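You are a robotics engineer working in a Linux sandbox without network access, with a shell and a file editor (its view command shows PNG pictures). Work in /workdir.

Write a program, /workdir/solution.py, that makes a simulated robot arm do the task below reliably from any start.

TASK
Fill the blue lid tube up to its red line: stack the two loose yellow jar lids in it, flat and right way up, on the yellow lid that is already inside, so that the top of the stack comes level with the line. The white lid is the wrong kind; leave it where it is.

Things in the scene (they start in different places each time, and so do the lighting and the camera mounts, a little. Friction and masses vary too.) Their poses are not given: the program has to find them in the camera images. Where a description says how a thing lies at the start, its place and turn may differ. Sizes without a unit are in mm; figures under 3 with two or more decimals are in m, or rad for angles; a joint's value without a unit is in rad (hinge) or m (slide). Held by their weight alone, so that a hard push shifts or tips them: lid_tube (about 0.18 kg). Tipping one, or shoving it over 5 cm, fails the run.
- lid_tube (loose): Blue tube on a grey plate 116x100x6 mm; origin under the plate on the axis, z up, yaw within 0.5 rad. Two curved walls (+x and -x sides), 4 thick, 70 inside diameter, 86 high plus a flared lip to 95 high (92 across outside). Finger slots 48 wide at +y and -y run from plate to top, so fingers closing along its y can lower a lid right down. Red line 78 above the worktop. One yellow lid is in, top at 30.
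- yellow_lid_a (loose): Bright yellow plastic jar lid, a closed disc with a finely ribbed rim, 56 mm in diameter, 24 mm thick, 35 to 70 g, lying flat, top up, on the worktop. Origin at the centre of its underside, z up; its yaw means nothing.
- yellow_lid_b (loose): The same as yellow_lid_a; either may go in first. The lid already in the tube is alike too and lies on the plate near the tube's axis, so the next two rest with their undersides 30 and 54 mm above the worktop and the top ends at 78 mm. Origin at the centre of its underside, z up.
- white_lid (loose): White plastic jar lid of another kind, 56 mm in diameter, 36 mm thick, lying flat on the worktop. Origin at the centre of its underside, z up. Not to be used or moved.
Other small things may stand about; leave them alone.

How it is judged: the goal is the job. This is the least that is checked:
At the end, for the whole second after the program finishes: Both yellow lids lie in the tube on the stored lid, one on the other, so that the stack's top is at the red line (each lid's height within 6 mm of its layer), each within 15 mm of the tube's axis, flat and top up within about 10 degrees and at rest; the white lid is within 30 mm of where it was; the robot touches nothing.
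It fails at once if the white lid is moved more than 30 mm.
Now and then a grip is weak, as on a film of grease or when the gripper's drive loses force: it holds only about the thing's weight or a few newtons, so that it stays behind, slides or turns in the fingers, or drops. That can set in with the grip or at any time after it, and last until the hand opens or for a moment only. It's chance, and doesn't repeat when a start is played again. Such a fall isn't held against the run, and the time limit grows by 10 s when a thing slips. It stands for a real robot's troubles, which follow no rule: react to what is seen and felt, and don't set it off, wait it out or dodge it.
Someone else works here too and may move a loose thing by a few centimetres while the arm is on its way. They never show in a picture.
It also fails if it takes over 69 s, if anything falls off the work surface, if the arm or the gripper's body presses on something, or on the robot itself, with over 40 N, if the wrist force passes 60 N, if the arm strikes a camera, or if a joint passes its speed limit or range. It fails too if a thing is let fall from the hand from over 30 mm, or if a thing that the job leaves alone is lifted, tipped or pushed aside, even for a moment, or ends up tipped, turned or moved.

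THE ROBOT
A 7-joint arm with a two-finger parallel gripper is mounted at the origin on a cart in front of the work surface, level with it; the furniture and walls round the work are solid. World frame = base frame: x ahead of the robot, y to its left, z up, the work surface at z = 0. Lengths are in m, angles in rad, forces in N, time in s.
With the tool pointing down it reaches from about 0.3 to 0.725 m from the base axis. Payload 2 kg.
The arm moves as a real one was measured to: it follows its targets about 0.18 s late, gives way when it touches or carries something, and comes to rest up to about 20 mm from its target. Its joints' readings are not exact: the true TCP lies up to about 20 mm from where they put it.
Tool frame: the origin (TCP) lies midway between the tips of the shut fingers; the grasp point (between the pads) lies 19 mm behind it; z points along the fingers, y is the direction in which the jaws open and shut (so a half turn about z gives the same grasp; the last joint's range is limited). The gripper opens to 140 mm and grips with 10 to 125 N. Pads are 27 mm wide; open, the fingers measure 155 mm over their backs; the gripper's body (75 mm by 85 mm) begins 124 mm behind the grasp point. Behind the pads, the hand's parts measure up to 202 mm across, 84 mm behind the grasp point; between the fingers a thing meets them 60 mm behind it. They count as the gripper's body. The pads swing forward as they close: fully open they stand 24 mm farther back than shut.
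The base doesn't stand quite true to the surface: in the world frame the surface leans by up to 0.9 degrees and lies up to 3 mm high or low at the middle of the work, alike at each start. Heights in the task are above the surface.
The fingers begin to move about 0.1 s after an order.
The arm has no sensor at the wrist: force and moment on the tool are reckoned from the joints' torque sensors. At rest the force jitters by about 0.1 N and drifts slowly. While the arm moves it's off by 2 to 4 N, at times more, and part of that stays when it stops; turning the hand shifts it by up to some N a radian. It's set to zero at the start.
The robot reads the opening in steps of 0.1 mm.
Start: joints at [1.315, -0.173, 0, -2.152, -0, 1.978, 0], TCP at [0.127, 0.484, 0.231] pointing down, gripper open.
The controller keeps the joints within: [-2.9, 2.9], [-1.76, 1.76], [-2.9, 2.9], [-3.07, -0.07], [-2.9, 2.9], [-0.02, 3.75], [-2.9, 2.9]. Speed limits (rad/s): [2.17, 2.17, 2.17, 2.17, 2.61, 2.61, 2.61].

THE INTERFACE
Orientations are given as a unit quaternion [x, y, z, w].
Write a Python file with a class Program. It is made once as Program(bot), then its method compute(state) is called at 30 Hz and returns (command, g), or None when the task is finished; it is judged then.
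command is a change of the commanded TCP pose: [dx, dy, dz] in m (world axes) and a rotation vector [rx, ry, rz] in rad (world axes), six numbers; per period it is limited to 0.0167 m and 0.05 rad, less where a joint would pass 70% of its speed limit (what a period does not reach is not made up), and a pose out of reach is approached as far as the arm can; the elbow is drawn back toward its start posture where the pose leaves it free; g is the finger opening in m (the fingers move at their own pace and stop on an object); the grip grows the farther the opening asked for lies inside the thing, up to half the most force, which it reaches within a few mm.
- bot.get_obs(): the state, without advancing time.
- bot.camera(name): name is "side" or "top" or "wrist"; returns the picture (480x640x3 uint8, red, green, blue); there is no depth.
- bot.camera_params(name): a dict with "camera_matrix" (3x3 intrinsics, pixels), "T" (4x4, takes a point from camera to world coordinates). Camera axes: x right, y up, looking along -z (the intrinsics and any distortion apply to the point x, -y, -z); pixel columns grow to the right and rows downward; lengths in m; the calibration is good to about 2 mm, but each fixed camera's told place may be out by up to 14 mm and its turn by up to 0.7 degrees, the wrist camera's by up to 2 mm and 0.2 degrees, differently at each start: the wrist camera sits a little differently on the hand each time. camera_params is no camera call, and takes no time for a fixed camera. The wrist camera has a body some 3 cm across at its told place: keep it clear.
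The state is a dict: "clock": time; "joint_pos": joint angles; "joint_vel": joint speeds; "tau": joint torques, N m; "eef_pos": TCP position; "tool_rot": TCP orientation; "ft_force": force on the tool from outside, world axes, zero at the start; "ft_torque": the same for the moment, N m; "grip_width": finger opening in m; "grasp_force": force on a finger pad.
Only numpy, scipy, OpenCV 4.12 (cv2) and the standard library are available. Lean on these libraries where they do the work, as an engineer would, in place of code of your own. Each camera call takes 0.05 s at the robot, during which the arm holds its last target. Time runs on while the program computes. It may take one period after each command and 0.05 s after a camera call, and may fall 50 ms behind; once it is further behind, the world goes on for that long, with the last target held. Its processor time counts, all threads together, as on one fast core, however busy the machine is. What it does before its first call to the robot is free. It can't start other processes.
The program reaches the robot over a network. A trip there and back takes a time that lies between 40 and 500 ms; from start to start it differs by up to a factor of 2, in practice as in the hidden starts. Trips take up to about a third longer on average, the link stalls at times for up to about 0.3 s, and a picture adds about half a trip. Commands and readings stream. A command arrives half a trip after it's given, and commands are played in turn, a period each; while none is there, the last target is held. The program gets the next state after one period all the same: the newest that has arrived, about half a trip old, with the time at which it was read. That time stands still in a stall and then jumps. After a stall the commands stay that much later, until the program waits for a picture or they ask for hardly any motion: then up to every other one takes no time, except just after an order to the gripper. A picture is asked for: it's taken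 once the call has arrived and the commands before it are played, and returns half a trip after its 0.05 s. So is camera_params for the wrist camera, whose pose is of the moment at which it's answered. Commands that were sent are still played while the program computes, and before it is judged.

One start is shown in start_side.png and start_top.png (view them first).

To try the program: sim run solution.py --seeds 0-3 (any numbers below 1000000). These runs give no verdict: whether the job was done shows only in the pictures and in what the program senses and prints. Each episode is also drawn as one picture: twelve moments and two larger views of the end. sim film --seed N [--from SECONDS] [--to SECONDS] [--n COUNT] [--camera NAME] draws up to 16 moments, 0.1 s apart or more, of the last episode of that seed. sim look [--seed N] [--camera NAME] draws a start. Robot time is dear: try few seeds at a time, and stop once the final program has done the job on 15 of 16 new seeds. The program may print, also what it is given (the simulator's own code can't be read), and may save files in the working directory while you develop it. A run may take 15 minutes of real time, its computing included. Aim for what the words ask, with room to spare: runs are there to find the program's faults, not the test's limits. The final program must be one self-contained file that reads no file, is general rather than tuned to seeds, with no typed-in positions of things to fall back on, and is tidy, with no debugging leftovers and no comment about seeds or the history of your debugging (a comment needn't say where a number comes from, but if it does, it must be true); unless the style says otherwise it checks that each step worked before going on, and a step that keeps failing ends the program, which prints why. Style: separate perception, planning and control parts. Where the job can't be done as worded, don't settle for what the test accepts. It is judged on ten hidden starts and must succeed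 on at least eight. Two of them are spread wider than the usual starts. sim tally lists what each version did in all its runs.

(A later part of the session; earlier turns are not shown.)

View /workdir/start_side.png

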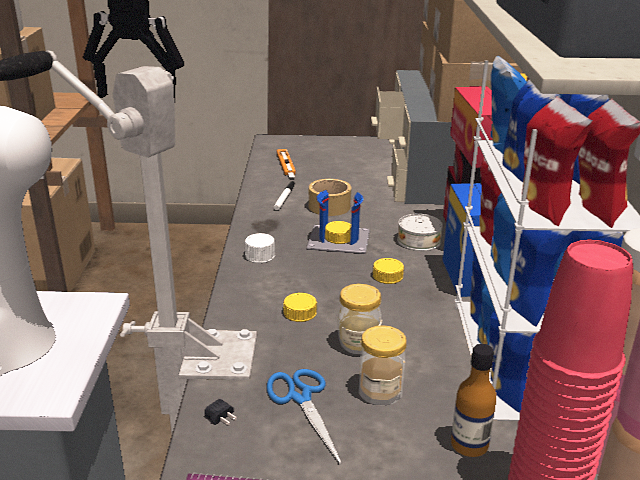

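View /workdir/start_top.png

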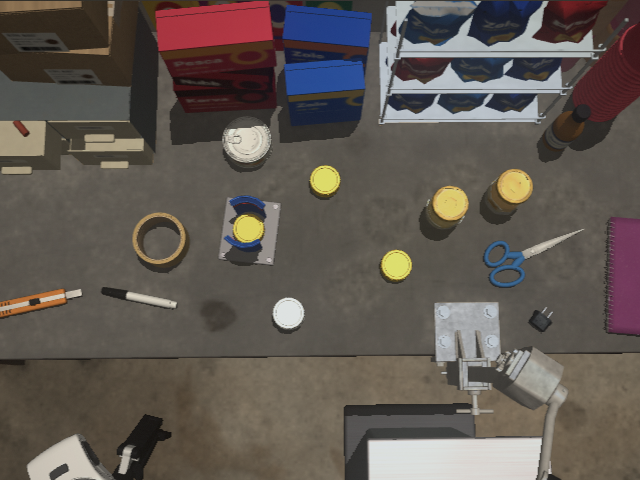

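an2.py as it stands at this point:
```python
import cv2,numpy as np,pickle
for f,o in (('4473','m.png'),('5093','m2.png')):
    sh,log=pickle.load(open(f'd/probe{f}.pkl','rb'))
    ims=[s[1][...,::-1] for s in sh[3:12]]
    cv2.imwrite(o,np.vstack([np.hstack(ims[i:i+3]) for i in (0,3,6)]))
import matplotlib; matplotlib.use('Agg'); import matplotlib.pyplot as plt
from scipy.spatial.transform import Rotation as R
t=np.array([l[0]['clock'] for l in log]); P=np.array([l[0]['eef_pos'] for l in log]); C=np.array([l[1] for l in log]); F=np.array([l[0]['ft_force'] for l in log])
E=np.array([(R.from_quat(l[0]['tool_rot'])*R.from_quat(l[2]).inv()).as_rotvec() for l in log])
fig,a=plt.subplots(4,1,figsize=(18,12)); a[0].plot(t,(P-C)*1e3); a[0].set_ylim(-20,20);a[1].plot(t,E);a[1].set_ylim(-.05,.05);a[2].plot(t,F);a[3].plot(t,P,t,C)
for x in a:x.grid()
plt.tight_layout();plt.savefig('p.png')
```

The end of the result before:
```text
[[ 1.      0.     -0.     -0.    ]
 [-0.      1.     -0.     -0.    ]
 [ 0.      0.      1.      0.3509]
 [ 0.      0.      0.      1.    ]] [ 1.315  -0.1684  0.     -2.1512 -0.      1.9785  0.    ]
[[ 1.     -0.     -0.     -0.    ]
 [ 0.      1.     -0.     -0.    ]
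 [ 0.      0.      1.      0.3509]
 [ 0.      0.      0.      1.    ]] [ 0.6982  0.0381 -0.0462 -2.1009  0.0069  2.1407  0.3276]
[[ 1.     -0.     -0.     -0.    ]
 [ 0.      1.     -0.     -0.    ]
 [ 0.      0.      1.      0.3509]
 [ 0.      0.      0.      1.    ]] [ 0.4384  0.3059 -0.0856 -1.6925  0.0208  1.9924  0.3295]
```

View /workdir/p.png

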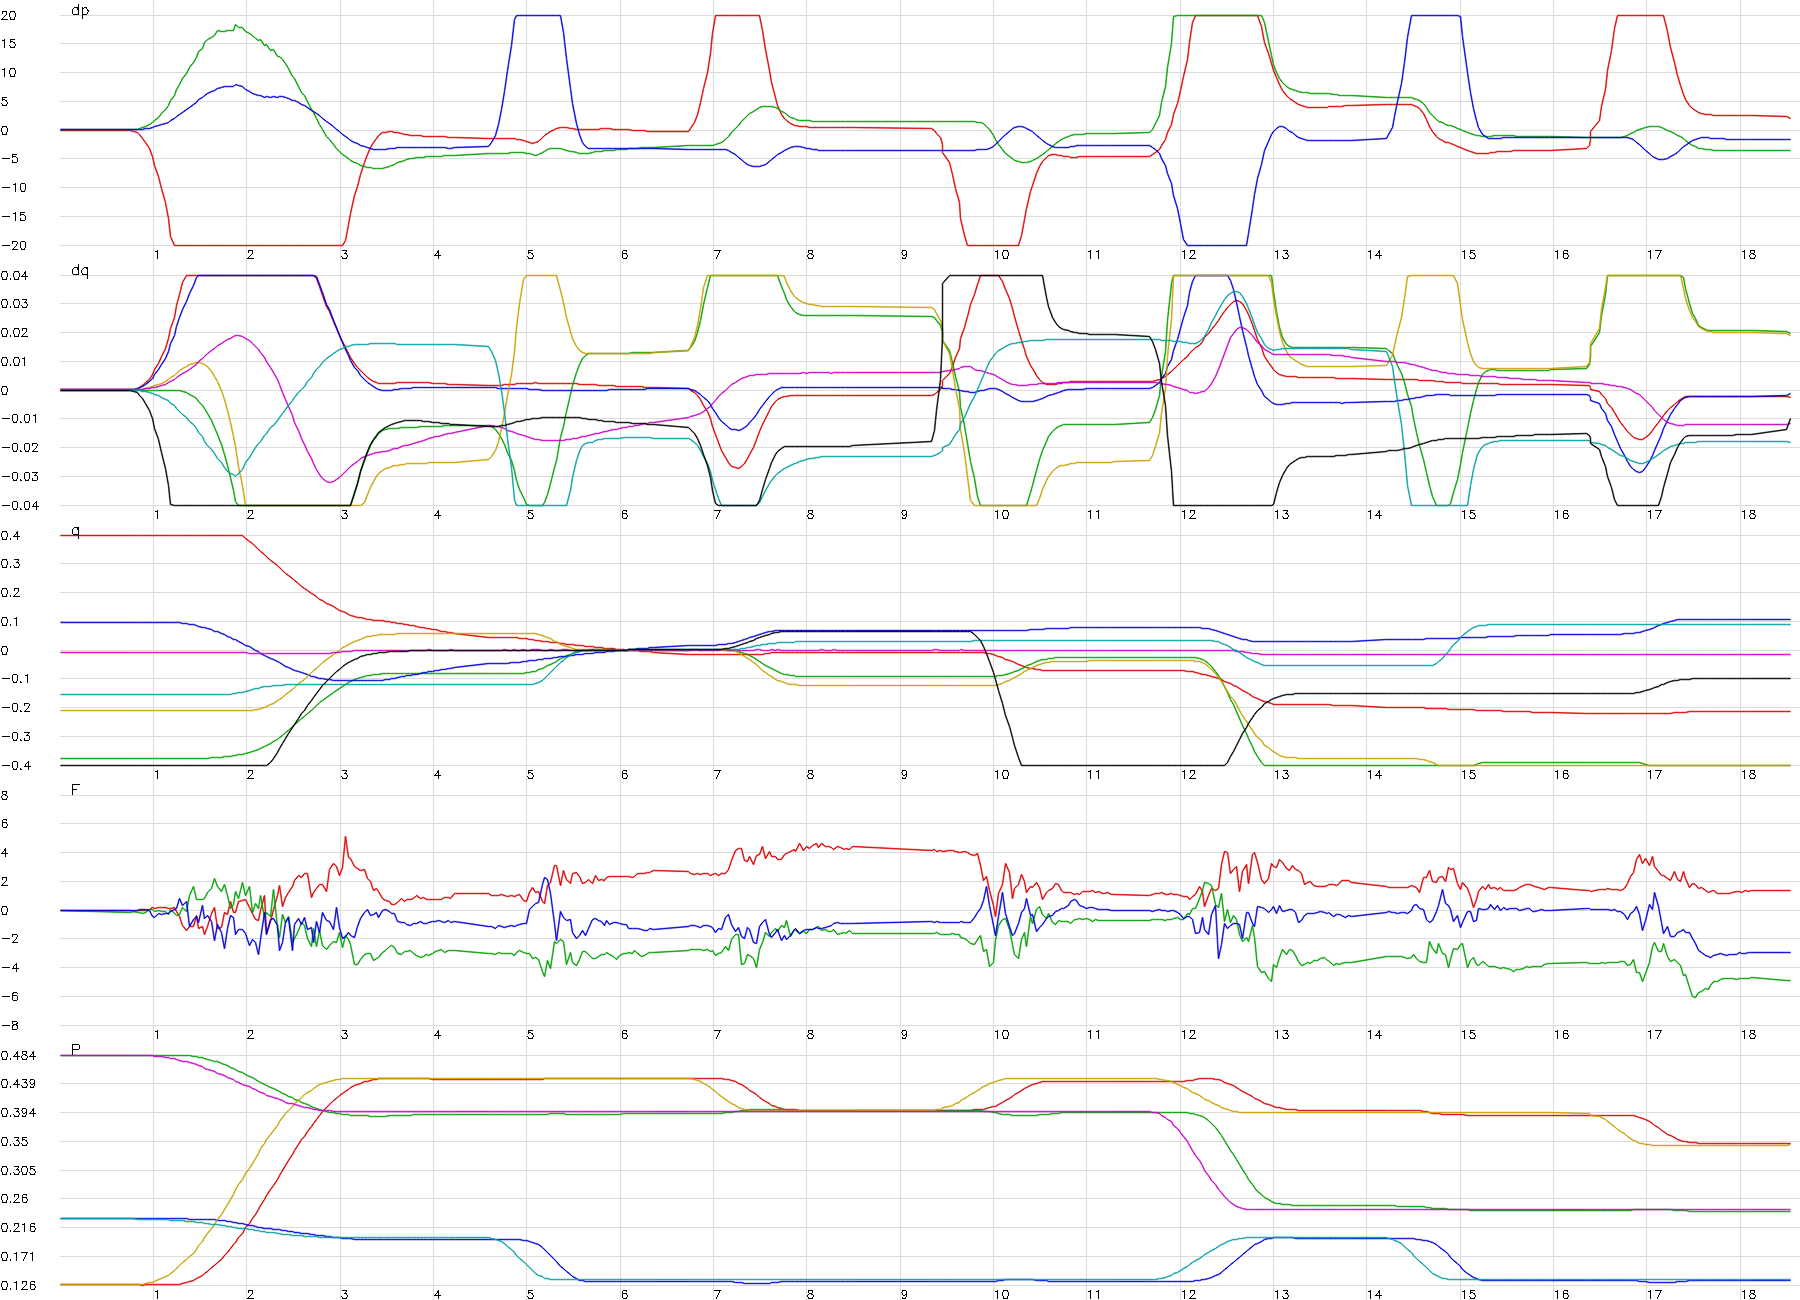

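```bash
cd /workdir; cat > an4.py <<'E'
import cv2,numpy as np,pickle
sh0,_=pickle.load(open('d/probe4473.pkl','rb'));sh1,_=pickle.load(open('d/probe5093.pkl','rb'))
def cr(im,x,y): return cv2.resize(im[y-100:y+100,x-110:x+110,::-1],None,fx=4,fy=4,interpolation=cv2.INTER_CUBIC)
cv2.imwrite('m.png',np.vstack([np.hstack([cr(sh0[4][1],325,255),cr(sh0[5][1],320,320)]),np.hstack([cr(sh1[8][1],285,255),cr(sh1[10][1],410,130)])]))
E
python3 an4.py
```

View /workdir/m.png

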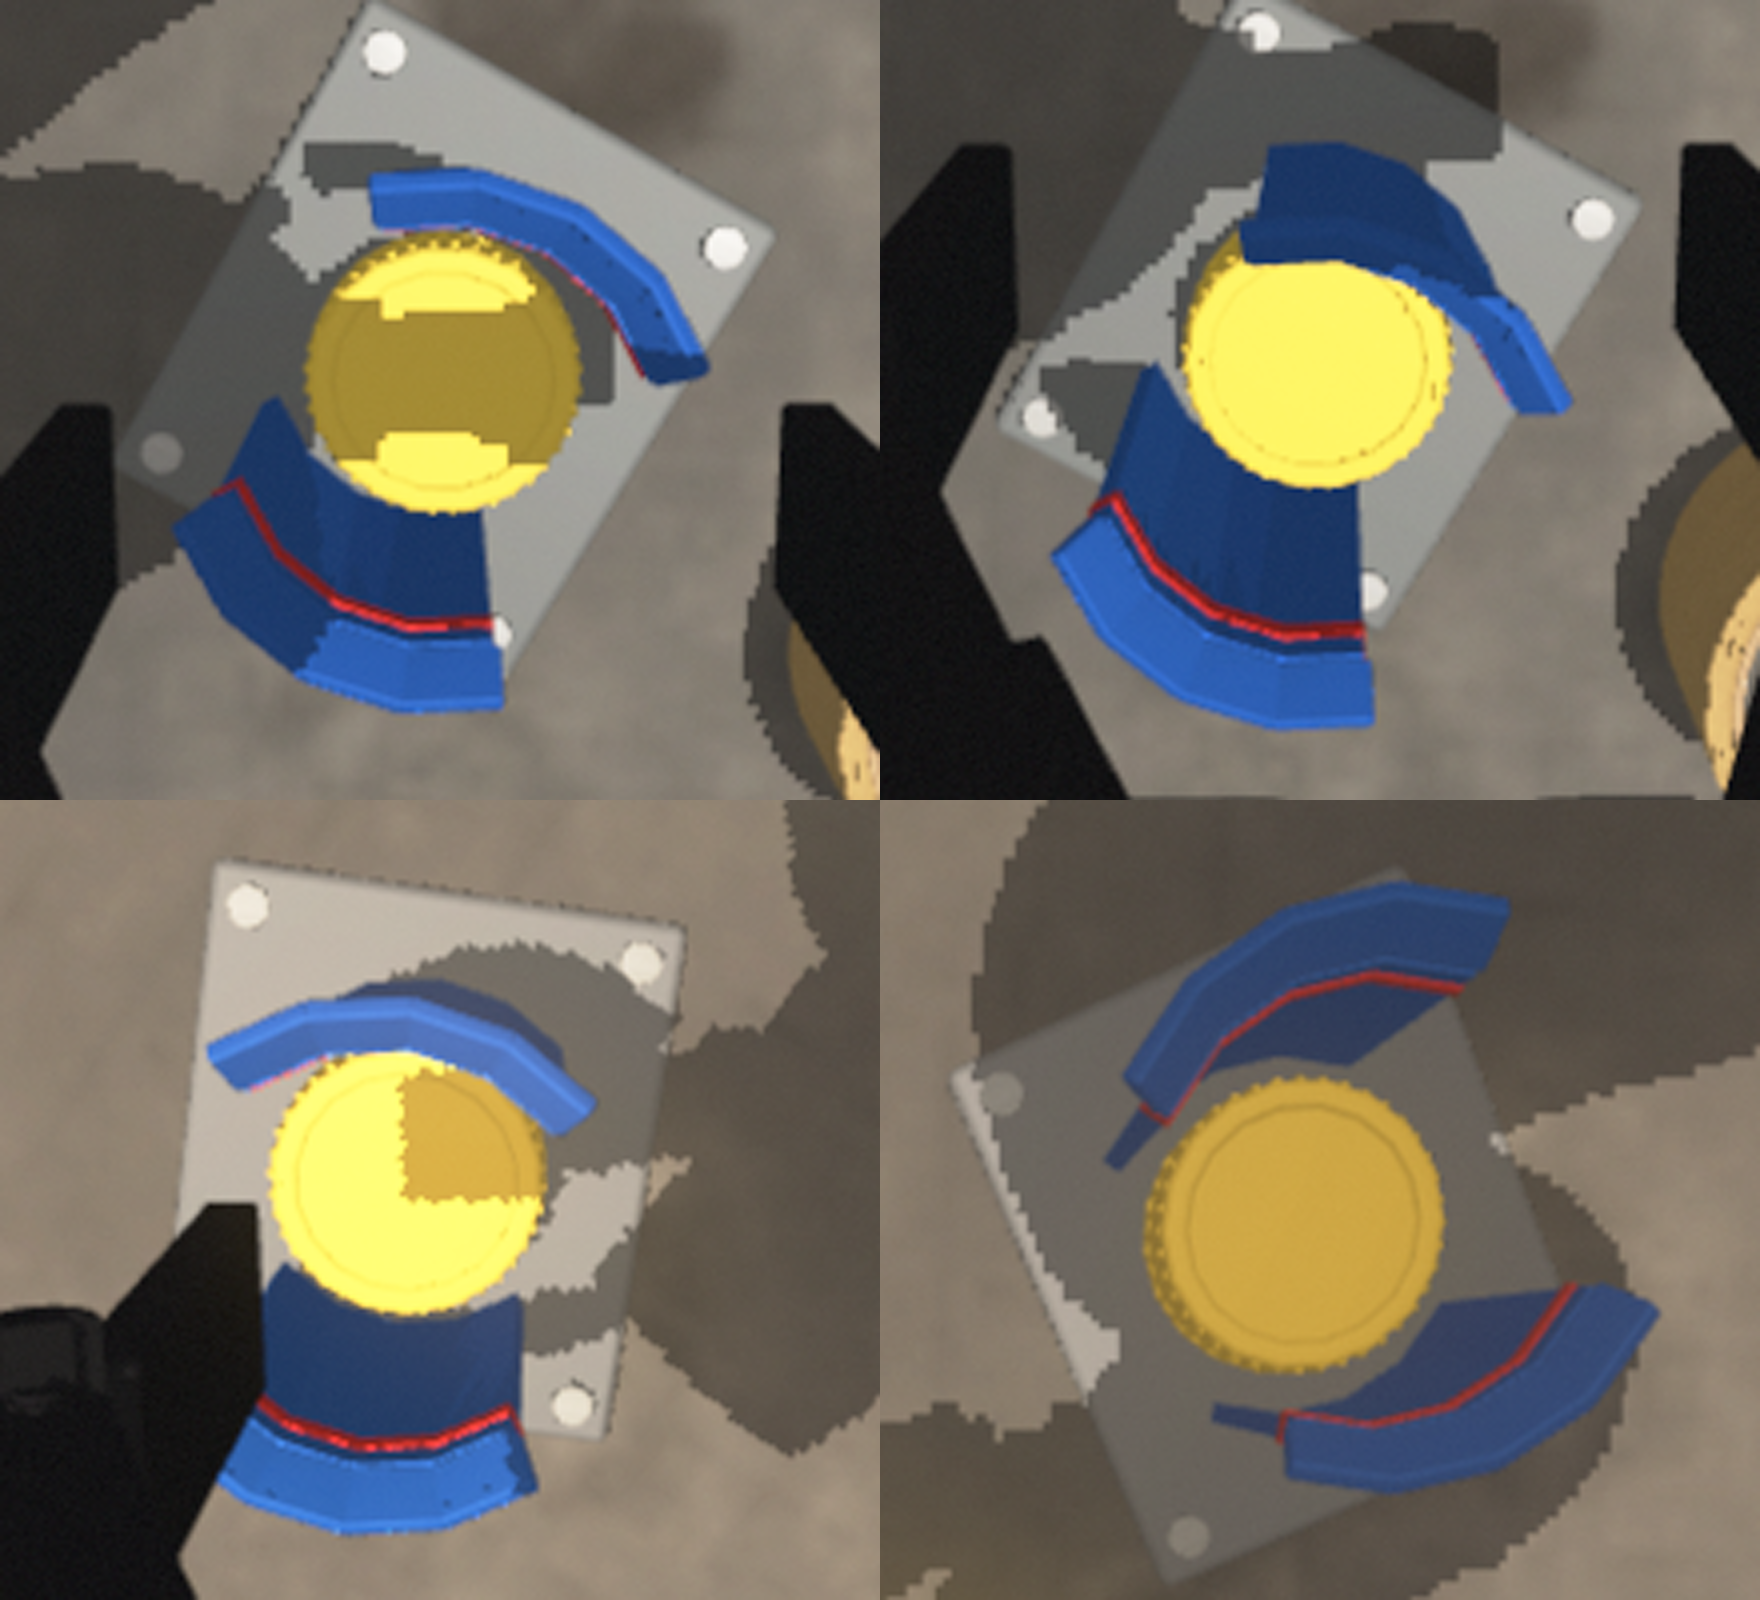

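```bash
cd /workdir; cat > p1.py <<'E'
"""Stack the two loose yellow lids in the blue lid tube.

Perception  finds things in the top picture and measures them in the wrist picture.
Planning    turns those measurements into hand poses.
Control     moves the arm to a pose and watches the force on the way.
Program     does the job step by step and checks each step.
"""
from dataclasses import dataclass

import cv2
import numpy as np
from scipy.optimize import least_squares
from scipy.spatial.transform import Rotation

cv2.setNumThreads(1)

LID_RADIUS = 0.028
LID_HEIGHT = 0.024
PLATE_HEIGHT = 0.006
TUBE_HEIGHT = 0.095
FULL_STACK = 3


# ============================================================ perception

def turn_z(angle):
    return Rotation.from_euler("z", angle).as_matrix()


def disc(radius):
    return cv2.getStructuringElement(cv2.MORPH_ELLIPSE, (2 * radius + 1,) * 2)


def lid_shape(centre, tilt=(0.0, 0.0), height=LID_HEIGHT):
    """A lid as a list of convex pieces; `centre` is the middle of its body."""
    a = np.linspace(0, 2 * np.pi, 40, endpoint=False)
    rim = LID_RADIUS * np.c_[np.cos(a), np.sin(a), 0 * a]
    points = np.r_[rim + [0, 0, height / 2], rim - [0, 0, height / 2]]
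    return [Rotation.from_rotvec([*tilt, 0]).apply(points) + centre]


def tube_facets(span=np.pi / 4, ri=0.0352, ro=0.0395, li=0.0435, lo=0.0465, z1=0.086, z2=0.095, z3=0.092):
    """The tube's walls in its own frame: four flat facets a side, each with its lip."""
    wall = [(ri, PLATE_HEIGHT), (ro, PLATE_HEIGHT), (ri, z1), (ro, z1)]
    lip = [(ri, z1), (ro, z1-.002), (li, z2), (lo, z3)]
    joints = np.linspace(-span, span, 5)
    return np.array([[(r * np.cos(a + side), r * np.sin(a + side), z)
                      for a in pair for r, z in section]
                     for side in (0, np.pi)
                     for pair in zip(joints, joints[1:])
                     for section in (wall, lip)])


TUBE_FACETS = tube_facets()


def tube_shape(position, yaw):
    return TUBE_FACETS @ turn_z(yaw).T + position


class View:
    """One picture with its camera geometry and colour masks."""

    def __init__(self, image, params):
        self.image = image
        self.K = np.asarray(params["camera_matrix"], float)
        pose = np.asarray(params["T"], float)
        self.axes = pose[:3, :3] * [1, -1, -1]
        self.origin = pose[:3, 3]
        self.hsv = cv2.cvtColor(image, cv2.COLOR_RGB2HSV)
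        self.yellow = cv2.inRange(self.hsv, (17, 95, 55), (42, 255, 255)) > 0
        self.blue = cv2.inRange(self.hsv, (100, 85, 35), (125, 255, 255)) > 0
        self.red = (np.abs(self.hsv[..., 0].astype(int) - 75) > 66) & (self.hsv[..., 1] > 70)
        self.dark = (self.hsv[..., 2] < 42) & ~self.blue

    def project(self, points):
        local = (np.asarray(points) - self.origin) @ self.axes @ self.K.T
        return local[..., :2] / local[..., 2:]

    def on_level(self, pixels, z):
        """The points at height z that are seen at these pixels."""
        pixels = np.asarray(pixels, float)
        rays = np.insert(pixels, 2, 1.0, axis=-1) @ np.linalg.inv(self.K).T @ self.axes.T
        return self.origin + rays * (z - self.origin[2]) / rays[..., 2:]

    def scale_at(self, point):
        """Pixels per metre at a point."""
        return self.K[0, 0] / ((point - self.origin) @ self.axes[:, 2])

    def window(self, shape, margin):
        """The part of the picture (x0, y0, x1, y1) round a shape."""
        pixels = self.project(np.concatenate(shape))
        size = self.image.shape[1::-1]
        low = np.clip(pixels.min(0) - margin, 0, np.subtract(size, 8)).astype(int)
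        high = np.clip(pixels.max(0) + margin, low + 8, size).astype(int)
        return (*low, *high)

    def render(self, shape, window, fine=4):
        """How much of each pixel in the window the shape covers."""
        x0, y0, x1, y1 = window
        canvas = np.zeros(((y1 - y0) * fine, (x1 - x0) * fine), np.uint8)
        for piece in shape:
            pixels = (self.project(piece) - [x0, y0] + 0.5) * fine - 0.5
            hull = cv2.convexHull(np.round(pixels * 16).astype(np.int32))
            cv2.fillConvexPoly(canvas, hull, 255, shift=4)
        return cv2.resize(canvas, (x1 - x0, y1 - y0), interpolation=cv2.INTER_AREA) / np.float32(255)


def crop(picture, window):
    x0, y0, x1, y1 = window
    return picture[y0:y1, x0:x1]


def grow(mask, radius):
    return cv2.dilate(mask.astype(np.uint8), disc(radius)) > 0


def coverage(mask, strength):
    """A mask with sub-pixel edges, placed where the colour strength is half way."""
    solid = cv2.morphologyEx(mask.astype(np.uint8), cv2.MORPH_CLOSE, disc(1))
    edge = cv2.morphologyEx(solid, cv2.MORPH_GRADIENT, disc(1)) > 0
    low, high = cv2.erode(strength, disc(2)), cv2.dilate(strength, disc(2))
    return np.where(edge, (strength - low) / (high - low + 1), solid).astype(np.float32)


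def fit_silhouette(view, build, start, steps, seen, hidden, window):
    """Adjust `start` until the outline of build(parameters) matches `seen`.

    Returns the parameters and the overlap (0 to 1) among the pixels that are not hidden.
    """
    start, steps, shown = np.array(start, float), np.array(steps), ~hidden

    def difference(x):
        error = (view.render(build(start + x * steps), window) - seen) * shown
        return cv2.GaussianBlur(error, (0, 0), 1.2)[::2, ::2].ravel().astype(float)

    def jacobian(x):
        here = difference(x)
        return np.stack([difference(x + unit) - here for unit in np.eye(len(x))], axis=1)

    result = least_squares(difference, np.zeros(len(start)), jacobian, method="lm",
                           x_scale=1.0, ftol=5e-3, max_nfev=12)
    best = start + result.x * steps
    model = view.render(build(best), window)[shown]
    return best, np.minimum(model, seen[shown]).sum() / (np.maximum(model, seen[shown]).sum() + 1)


def yellow_layers(view, window):
    """Coverage by yellow in the window, and the pixels where fingers or walls may hide it."""
    rgb = crop(view.image, window).astype(np.float32)
    strength = np.maximum((rgb[..., 0] + rgb[..., 1]) / 2 - rgb[..., 2], 0)
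    hidden = grow(crop(view.dark | view.blue, window), 2)
    return coverage(crop(view.yellow, window), strength), hidden


def blue_layers(view, window):
    """Coverage by the tube's walls in the window, and where fingers or lids may hide them."""
    rgb = crop(view.image, window).astype(np.float32)
    strength = np.maximum(rgb[..., 2] - rgb[..., 0], 0)
    blue = crop(view.blue, window)
    line = crop(view.red, window) & grow(blue, 3)
    walls = cv2.morphologyEx((blue | line).astype(np.uint8), cv2.MORPH_CLOSE, disc(1))
    seen = np.where(grow(line, 1), walls, coverage(walls, strength)).astype(np.float32)
    return seen, grow(crop(view.dark | view.yellow, window), 2)


def yellow_discs(view, level):
    """Round yellow patches as (centre, radius) in metres, taking them to lie at this level."""
    mask = cv2.morphologyEx(view.yellow.astype(np.uint8), cv2.MORPH_CLOSE, disc(1))
    depth = cv2.GaussianBlur(cv2.distanceTransform(mask, cv2.DIST_L2, cv2.DIST_MASK_PRECISE), (3, 3), 0)
    peaks = (depth >= cv2.dilate(depth, np.ones((21, 21), np.uint8))) & (depth > 4)
    pixels = cv2.connectedComponentsWithStats(peaks.astype(np.uint8))[3][1:]
    found = []
    for pixel in pixels:
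        centre = view.on_level(pixel, level)
        found.append((centre, depth[round(pixel[1]), round(pixel[0])] / view.scale_at(centre)))
    return found


def search_tube(view, near, yaws, reach):
    """The best match of the tube's outline within `reach` of `near`: (score, position, yaw)."""
    window = view.window(tube_shape(near, 0.0), reach * view.scale_at(near) + 10)
    seen, hidden = blue_layers(view, window)
    votes = np.where(hidden, 0, 1.5 * seen - 0.5).astype(np.float32)
    middle = near + [0, 0, 0.8 * TUBE_HEIGHT]
    best = (-np.inf, near, 0.0)
    for yaw in yaws:
        shape = tube_shape(near, yaw)
        patch = view.window(shape, 1)
        template = view.render(shape, patch, fine=1)
        if np.any(np.greater(template.shape, votes.shape)):
            continue
        _, score, _, corner = cv2.minMaxLoc(cv2.matchTemplate(votes, template, cv2.TM_CCORR))
        score /= template.sum() + 1
        if score > best[0]:
            pixel = view.project(middle) + corner + window[:2] - patch[:2]
            best = (score, near + view.on_level(pixel, middle[2]) - middle, yaw)
    return best
E
cat > an5.py <<'E'
import pickle,time
from p1 import *
import p1
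np.set_printoptions(precision=4,suppress=True,linewidth=150)
D=[]
for f in ('4473','5093'):
    sh,_=pickle.load(open(f'd/probe{f}.pkl','rb'))
    v=View(*sh[0][1:3]); ds=[d for d in yellow_discs(v,.024) if d[1]>.015]
    for c,r in ds: 
        t=time.time();s=search_tube(v,c*[1,1,0],np.arange(-.6,.61,.15),.015);print(c,round(r,4),s,time.time()-t)
    _,tp,ty=max((search_tube(v,c*[1,1,0],np.arange(-.6,.61,.15),.015) for c,r in ds),key=lambda s:s[0])
    for i,(n,im,cp,st) in enumerate(sh):
        if n!='wrist' or i<3: continue
        t=time.time()
        v=View(im,cp); s,p,y=search_tube(v,tp,np.arange(-.6,.61,.1),.06)
        t1=time.time()-t
        w=v.window(tube_shape(p,y),12); seen,hid=blue_layers(v,w)
        x,o=fit_silhouette(v,lambda x:tube_shape(x[:3],x[3]),[*p,y],[4e-4,4e-4,1.5e-3,.01],seen,hid,w)
        print(i,st['eef_pos'],'tube',round(s,2),x,round(o,3),round(t1,3),round(time.time()-t,3))
        if o>.8 and s>.5: D.append((v,x,w,seen,hid))
        for c,r in yellow_discs(v,.024):
            if .024<r<.033:
                t=time.time()
                w=v.window(lid_shape(c-[0,0,.012]),12); seen,hid=yellow_layers(v,w)
                x,o=fit_silhouette(v,lambda x:lid_shape(x+[0,0,.012]),c-[0,0,.024],[4e-4,4e-4,2e-3],seen,hid,w)
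                print('        lid',round(r,4),x,round(o,3),round(time.time()-t,3))
pickle.dump(D,open('d/tubes.pkl','wb'))
out=[]
for v,x,w,seen,hid in D[:12]:
    m=v.render(tube_shape(x[:3],x[3]),w); out.append(cv2.resize((np.dstack([hid*.5,seen,m])*255).astype(np.uint8),(450,450)))
out+=[out[0]*0]*(12-len(out))
cv2.imwrite('m.png',np.vstack([np.hstack(out[i:i+4]) for i in (0,4,8)]))
E
OMP_NUM_THREADS=1 python3 an5.py
```

View /workdir/m.png

```text
[ 0.6236 -0.0377  0.024 ] 0.032 (np.float32(-0.18969466), array([ 0.5971, -0.0212,  0.    ]), np.float64(-0.44999999999999996)) 0.01647496223449707
[0.6045 0.2273 0.024 ] 0.027 (np.float32(-0.20705521), array([0.5745, 0.243 , 0.    ]), np.float64(-0.6)) 0.012283086776733398
[0.5217 0.028  0.024 ] 0.0322 (np.float32(-0.11621621), array([0.553 , 0.0083, 0.    ]), np.float64(-0.6)) 0.012151718139648438
[0.4479 0.3961 0.024 ] 0.0268 (np.float32(0.6508063), array([0.4462, 0.3943, 0.    ]), np.float64(-0.44999999999999996)) 0.012887001037597656
[0.3927 0.2439 0.024 ] 0.0266 (np.float32(-0.20640327), array([0.3624, 0.2288, 0.    ]), np.float64(0.4500000000000003)) 0.01304936408996582
3 [0.4458 0.3913 0.1968] tube 0.83 [ 0.4556  0.3918 -0.0006 -0.5003] 0.936 0.028 0.044
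        lid 0.0278 [ 0.4035  0.238  -0.0049] 0.978 0.01
        lid 0.0275 [0.4592 0.3928 0.0005] 0.98 0.006
4 [0.4469 0.3925 0.1317] tube 0.87 [ 0.4538  0.3926  0.0008 -0.4966] 0.946 0.035 0.052
        lid 0.0277 [ 0.4022  0.2389 -0.0035] 0.977 0.015
        lid 0.0276 [0.4571 0.3937 0.0025] 0.982 0.007
5 [0.3978 0.3968 0.1314] tube 0.87 [ 0.4543  0.3931  0.0026 -0.5009] 0.955 0.031 0.059
        lid 0.0276 [ 0.403   0.2393 -0.0028] 0.975 0.019
8 [0.4427 0.3947 0.1324] tube 0.86 [ 0.4528  0.3932  0.0018 -0.4875] 0.936 0.032 0.057
        lid 0.0276 [ 0.4018  0.24   -0.0042] 0.98 0.025
        lid 0.0276 [0.4568 0.395  0.0026] 0.982 0.01
        lid 0.0283 [0.6128 0.2271 0.0097] 0.938 0.023
9 [0.3979 0.2492 0.1981] tube 0.37 [ 0.4585  0.3959 -0.0067 -0.4767] 0.954 0.027 0.068
        lid 0.027 [ 0.4053  0.2387 -0.007 ] 0.978 0.008
10 [0.3901 0.2422 0.1336] tube 0.51 [ 0.4551  0.3949  0.0001 -0.4661] 0.966 0.044 0.081
        lid 0.0271 [ 0.4036  0.2404 -0.0048] 0.979 0.009
11 [0.3461 0.2398 0.1334] tube 0.39 [ 0.4589  0.398  -0.0012 -0.5212] 0.977 0.053 0.107
        lid 0.0274 [ 0.4047  0.2414 -0.0047] 0.983 0.019
12 [0.3855 0.241  0.1333] tube 0.19 [ 0.4523  0.3922  0.0061 -0.4861] 0.952 0.056 0.122
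        lid 0.0271 [ 0.4026  0.2423 -0.0044] 0.981 0.014
        lid 0.0248 [0.6172 0.2268 0.0031] 0.981 0.013
13 [0.6064 0.2275 0.1954] tube 0.84 [ 0.455   0.3884 -0.0012 -0.4731] 0.951 0.037 0.091
        lid 0.0251 [0.4062 0.2363 0.0141] 0.97 0.023
        lid 0.0271 [ 0.6172  0.2204 -0.0062] 0.978 0.009
        lid 0.0293 [ 0.6114 -0.0192  0.0691] 0.871 0.013
14 [0.6023 0.2278 0.1334] tube 0.82 [ 0.4545  0.3862  0.0041 -0.4785] 0.942 0.039 0.094
        lid 0.0272 [ 0.6159  0.2215 -0.0047] 0.979 0.008
15 [0.5549 0.23   0.1312] tube 0.86 [ 0.4531  0.3903 -0.0017 -0.4842] 0.951 0.043 0.097
        lid 0.0271 [ 0.4008  0.2377 -0.0074] 0.982 0.015
        lid 0.0327 [0.5165 0.4485 0.0694] 0.859 0.016
        lid 0.0275 [ 0.6173  0.2218 -0.0043] 0.982 0.012
16 [0.6034 0.2315 0.1314] tube 0.84 [ 0.4538  0.3885  0.0017 -0.483 ] 0.936 0.046 0.089
        lid 0.0279 [ 0.3992  0.2387 -0.0081] 0.982 0.018
        lid 0.0264 [ 0.6111 -0.0277  0.0467] 0.763 0.017
        lid 0.0273 [ 0.6152  0.2228 -0.0041] 0.983 0.009
[ 0.6539 -0.0566  0.024 ] 0.0315 (np.float32(0.1048186), array([ 0.6855, -0.0702,  0.    ]), np.float64(0.15000000000000013)) 0.011270284652709961
[0.6168 0.2735 0.024 ] 0.0271 (np.float32(-0.019591643), array([0.6485, 0.273 , 0.    ]), np.float64(1.1102230246251565e-16)) 0.010328531265258789
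[0.5101 0.3599 0.024 ] 0.0246 (np.float32(0.6768881), array([0.5084, 0.3599, 0.    ]), np.float64(0.4500000000000003)) 0.010473012924194336
[0.5054 0.0365 0.024 ] 0.0317 (np.float32(-0.18836565), array([0.4767, 0.0579, 0.    ]), np.float64(-0.6)) 0.009801626205444336
[0.4996 0.1921 0.024 ] 0.0268 (np.float32(-0.19121005), array([0.4708, 0.2079, 0.    ]), np.float64(-0.6)) 0.009792089462280273
3 [0.5108 0.3614 0.1956] tube 0.73 [ 0.5387  0.3356 -0.0048  0.4494] 0.864 0.022 0.046
        lid 0.0278 [ 0.5285  0.1636 -0.0034] 0.98 0.017
        lid 0.0262 [0.5379 0.336  0.001 ] 0.965 0.005
4 [0.5068 0.3607 0.131 ] tube 0.77 [ 0.5364  0.3358 -0.      0.4771] 0.904 0.047 0.077
        lid 0.0277 [0.5267 0.1666 0.0024] 0.959 0.02
        lid 0.0254 [0.5359 0.3365 0.0038] 0.984 0.009
5 [0.4599 0.3624 0.1312] tube 0.82 [0.5358 0.3378 0.0022 0.4394] 0.954 0.05 0.088
8 [0.506  0.3619 0.1319] tube 0.79 [ 0.5363  0.3382 -0.0002  0.4284] 0.95 0.052 0.09
        lid 0.0278 [ 0.5283  0.1654 -0.0027] 0.981 0.021
        lid 0.0259 [0.5361 0.3379 0.0045] 0.987 0.015
9 [0.6196 0.2724 0.1962] tube 0.65 [ 0.5352  0.3356 -0.0024  0.4344] 0.895 0.046 0.072
        lid 0.0279 [ 0.5268  0.1637 -0.0032] 0.97 0.013
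        lid 0.0277 [ 0.5357  0.3351 -0.0016] 0.979 0.008
        lid 0.0276 [ 0.6501  0.2458 -0.004 ] 0.984 0.01
10 [0.6161 0.2732 0.1309] tube 0.67 [ 0.5336  0.3362 -0.0019  0.434 ] 0.908 0.055 0.084
        lid 0.0279 [0.5258 0.166  0.0012] 0.951 0.014
        lid 0.0276 [ 0.5342  0.3356 -0.0003] 0.981 0.009
        lid 0.0274 [ 0.6489  0.2468 -0.0033] 0.983 0.011
11 [0.5692 0.2751 0.1308] tube 0.63 [ 0.5345  0.3362 -0.0008  0.4433] 0.922 0.054 0.106
        lid 0.0277 [ 0.5267  0.1636 -0.0039] 0.982 0.022
        lid 0.0269 [0.5351 0.3359 0.0006] 0.981 0.021
        lid 0.0277 [ 0.6505  0.247  -0.0031] 0.985 0.013
12 [0.6175 0.2761 0.1313] tube 0.71 [ 0.5345  0.3368 -0.0011  0.4488] 0.907 0.047 0.077
        lid 0.0281 [0.5271 0.168  0.0045] 0.949 0.011
        lid 0.0276 [ 0.5346  0.3376 -0.0013] 0.98 0.009
        lid 0.0275 [ 0.6494  0.2483 -0.0036] 0.983 0.009
13 [0.506  0.1933 0.1975] tube -0.02 [ 0.5419  0.3433 -0.0259  0.3683] 0.312 0.02 0.075
        lid 0.0272 [ 0.5296  0.1633 -0.0056] 0.984 0.008
        lid 0.0278 [ 0.6536  0.2471 -0.004 ] 0.983 0.016
        lid 0.0299 [ 0.687  -0.1112  0.0407] 0.895 0.012
14 [0.4973 0.189  0.1329] tube 0.12 [ 0.5367  0.3392 -0.0044  0.4234] 0.507 0.043 0.065
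        lid 0.0273 [ 0.5285  0.1649 -0.0046] 0.983 0.007
15 [0.4511 0.1877 0.1327] tube 0.17 [0.5356 0.337  0.0022 0.4858] 0.962 0.042 0.109
        lid 0.0276 [ 0.5296  0.1656 -0.0041] 0.983 0.025
16 [0.4947 0.1899 0.1324] tube 0.07 [0.5328 0.3335 0.007  0.4262] 0.541 0.055 0.128
        lid 0.0276 [ 0.5287  0.1666 -0.004 ] 0.982 0.024
```

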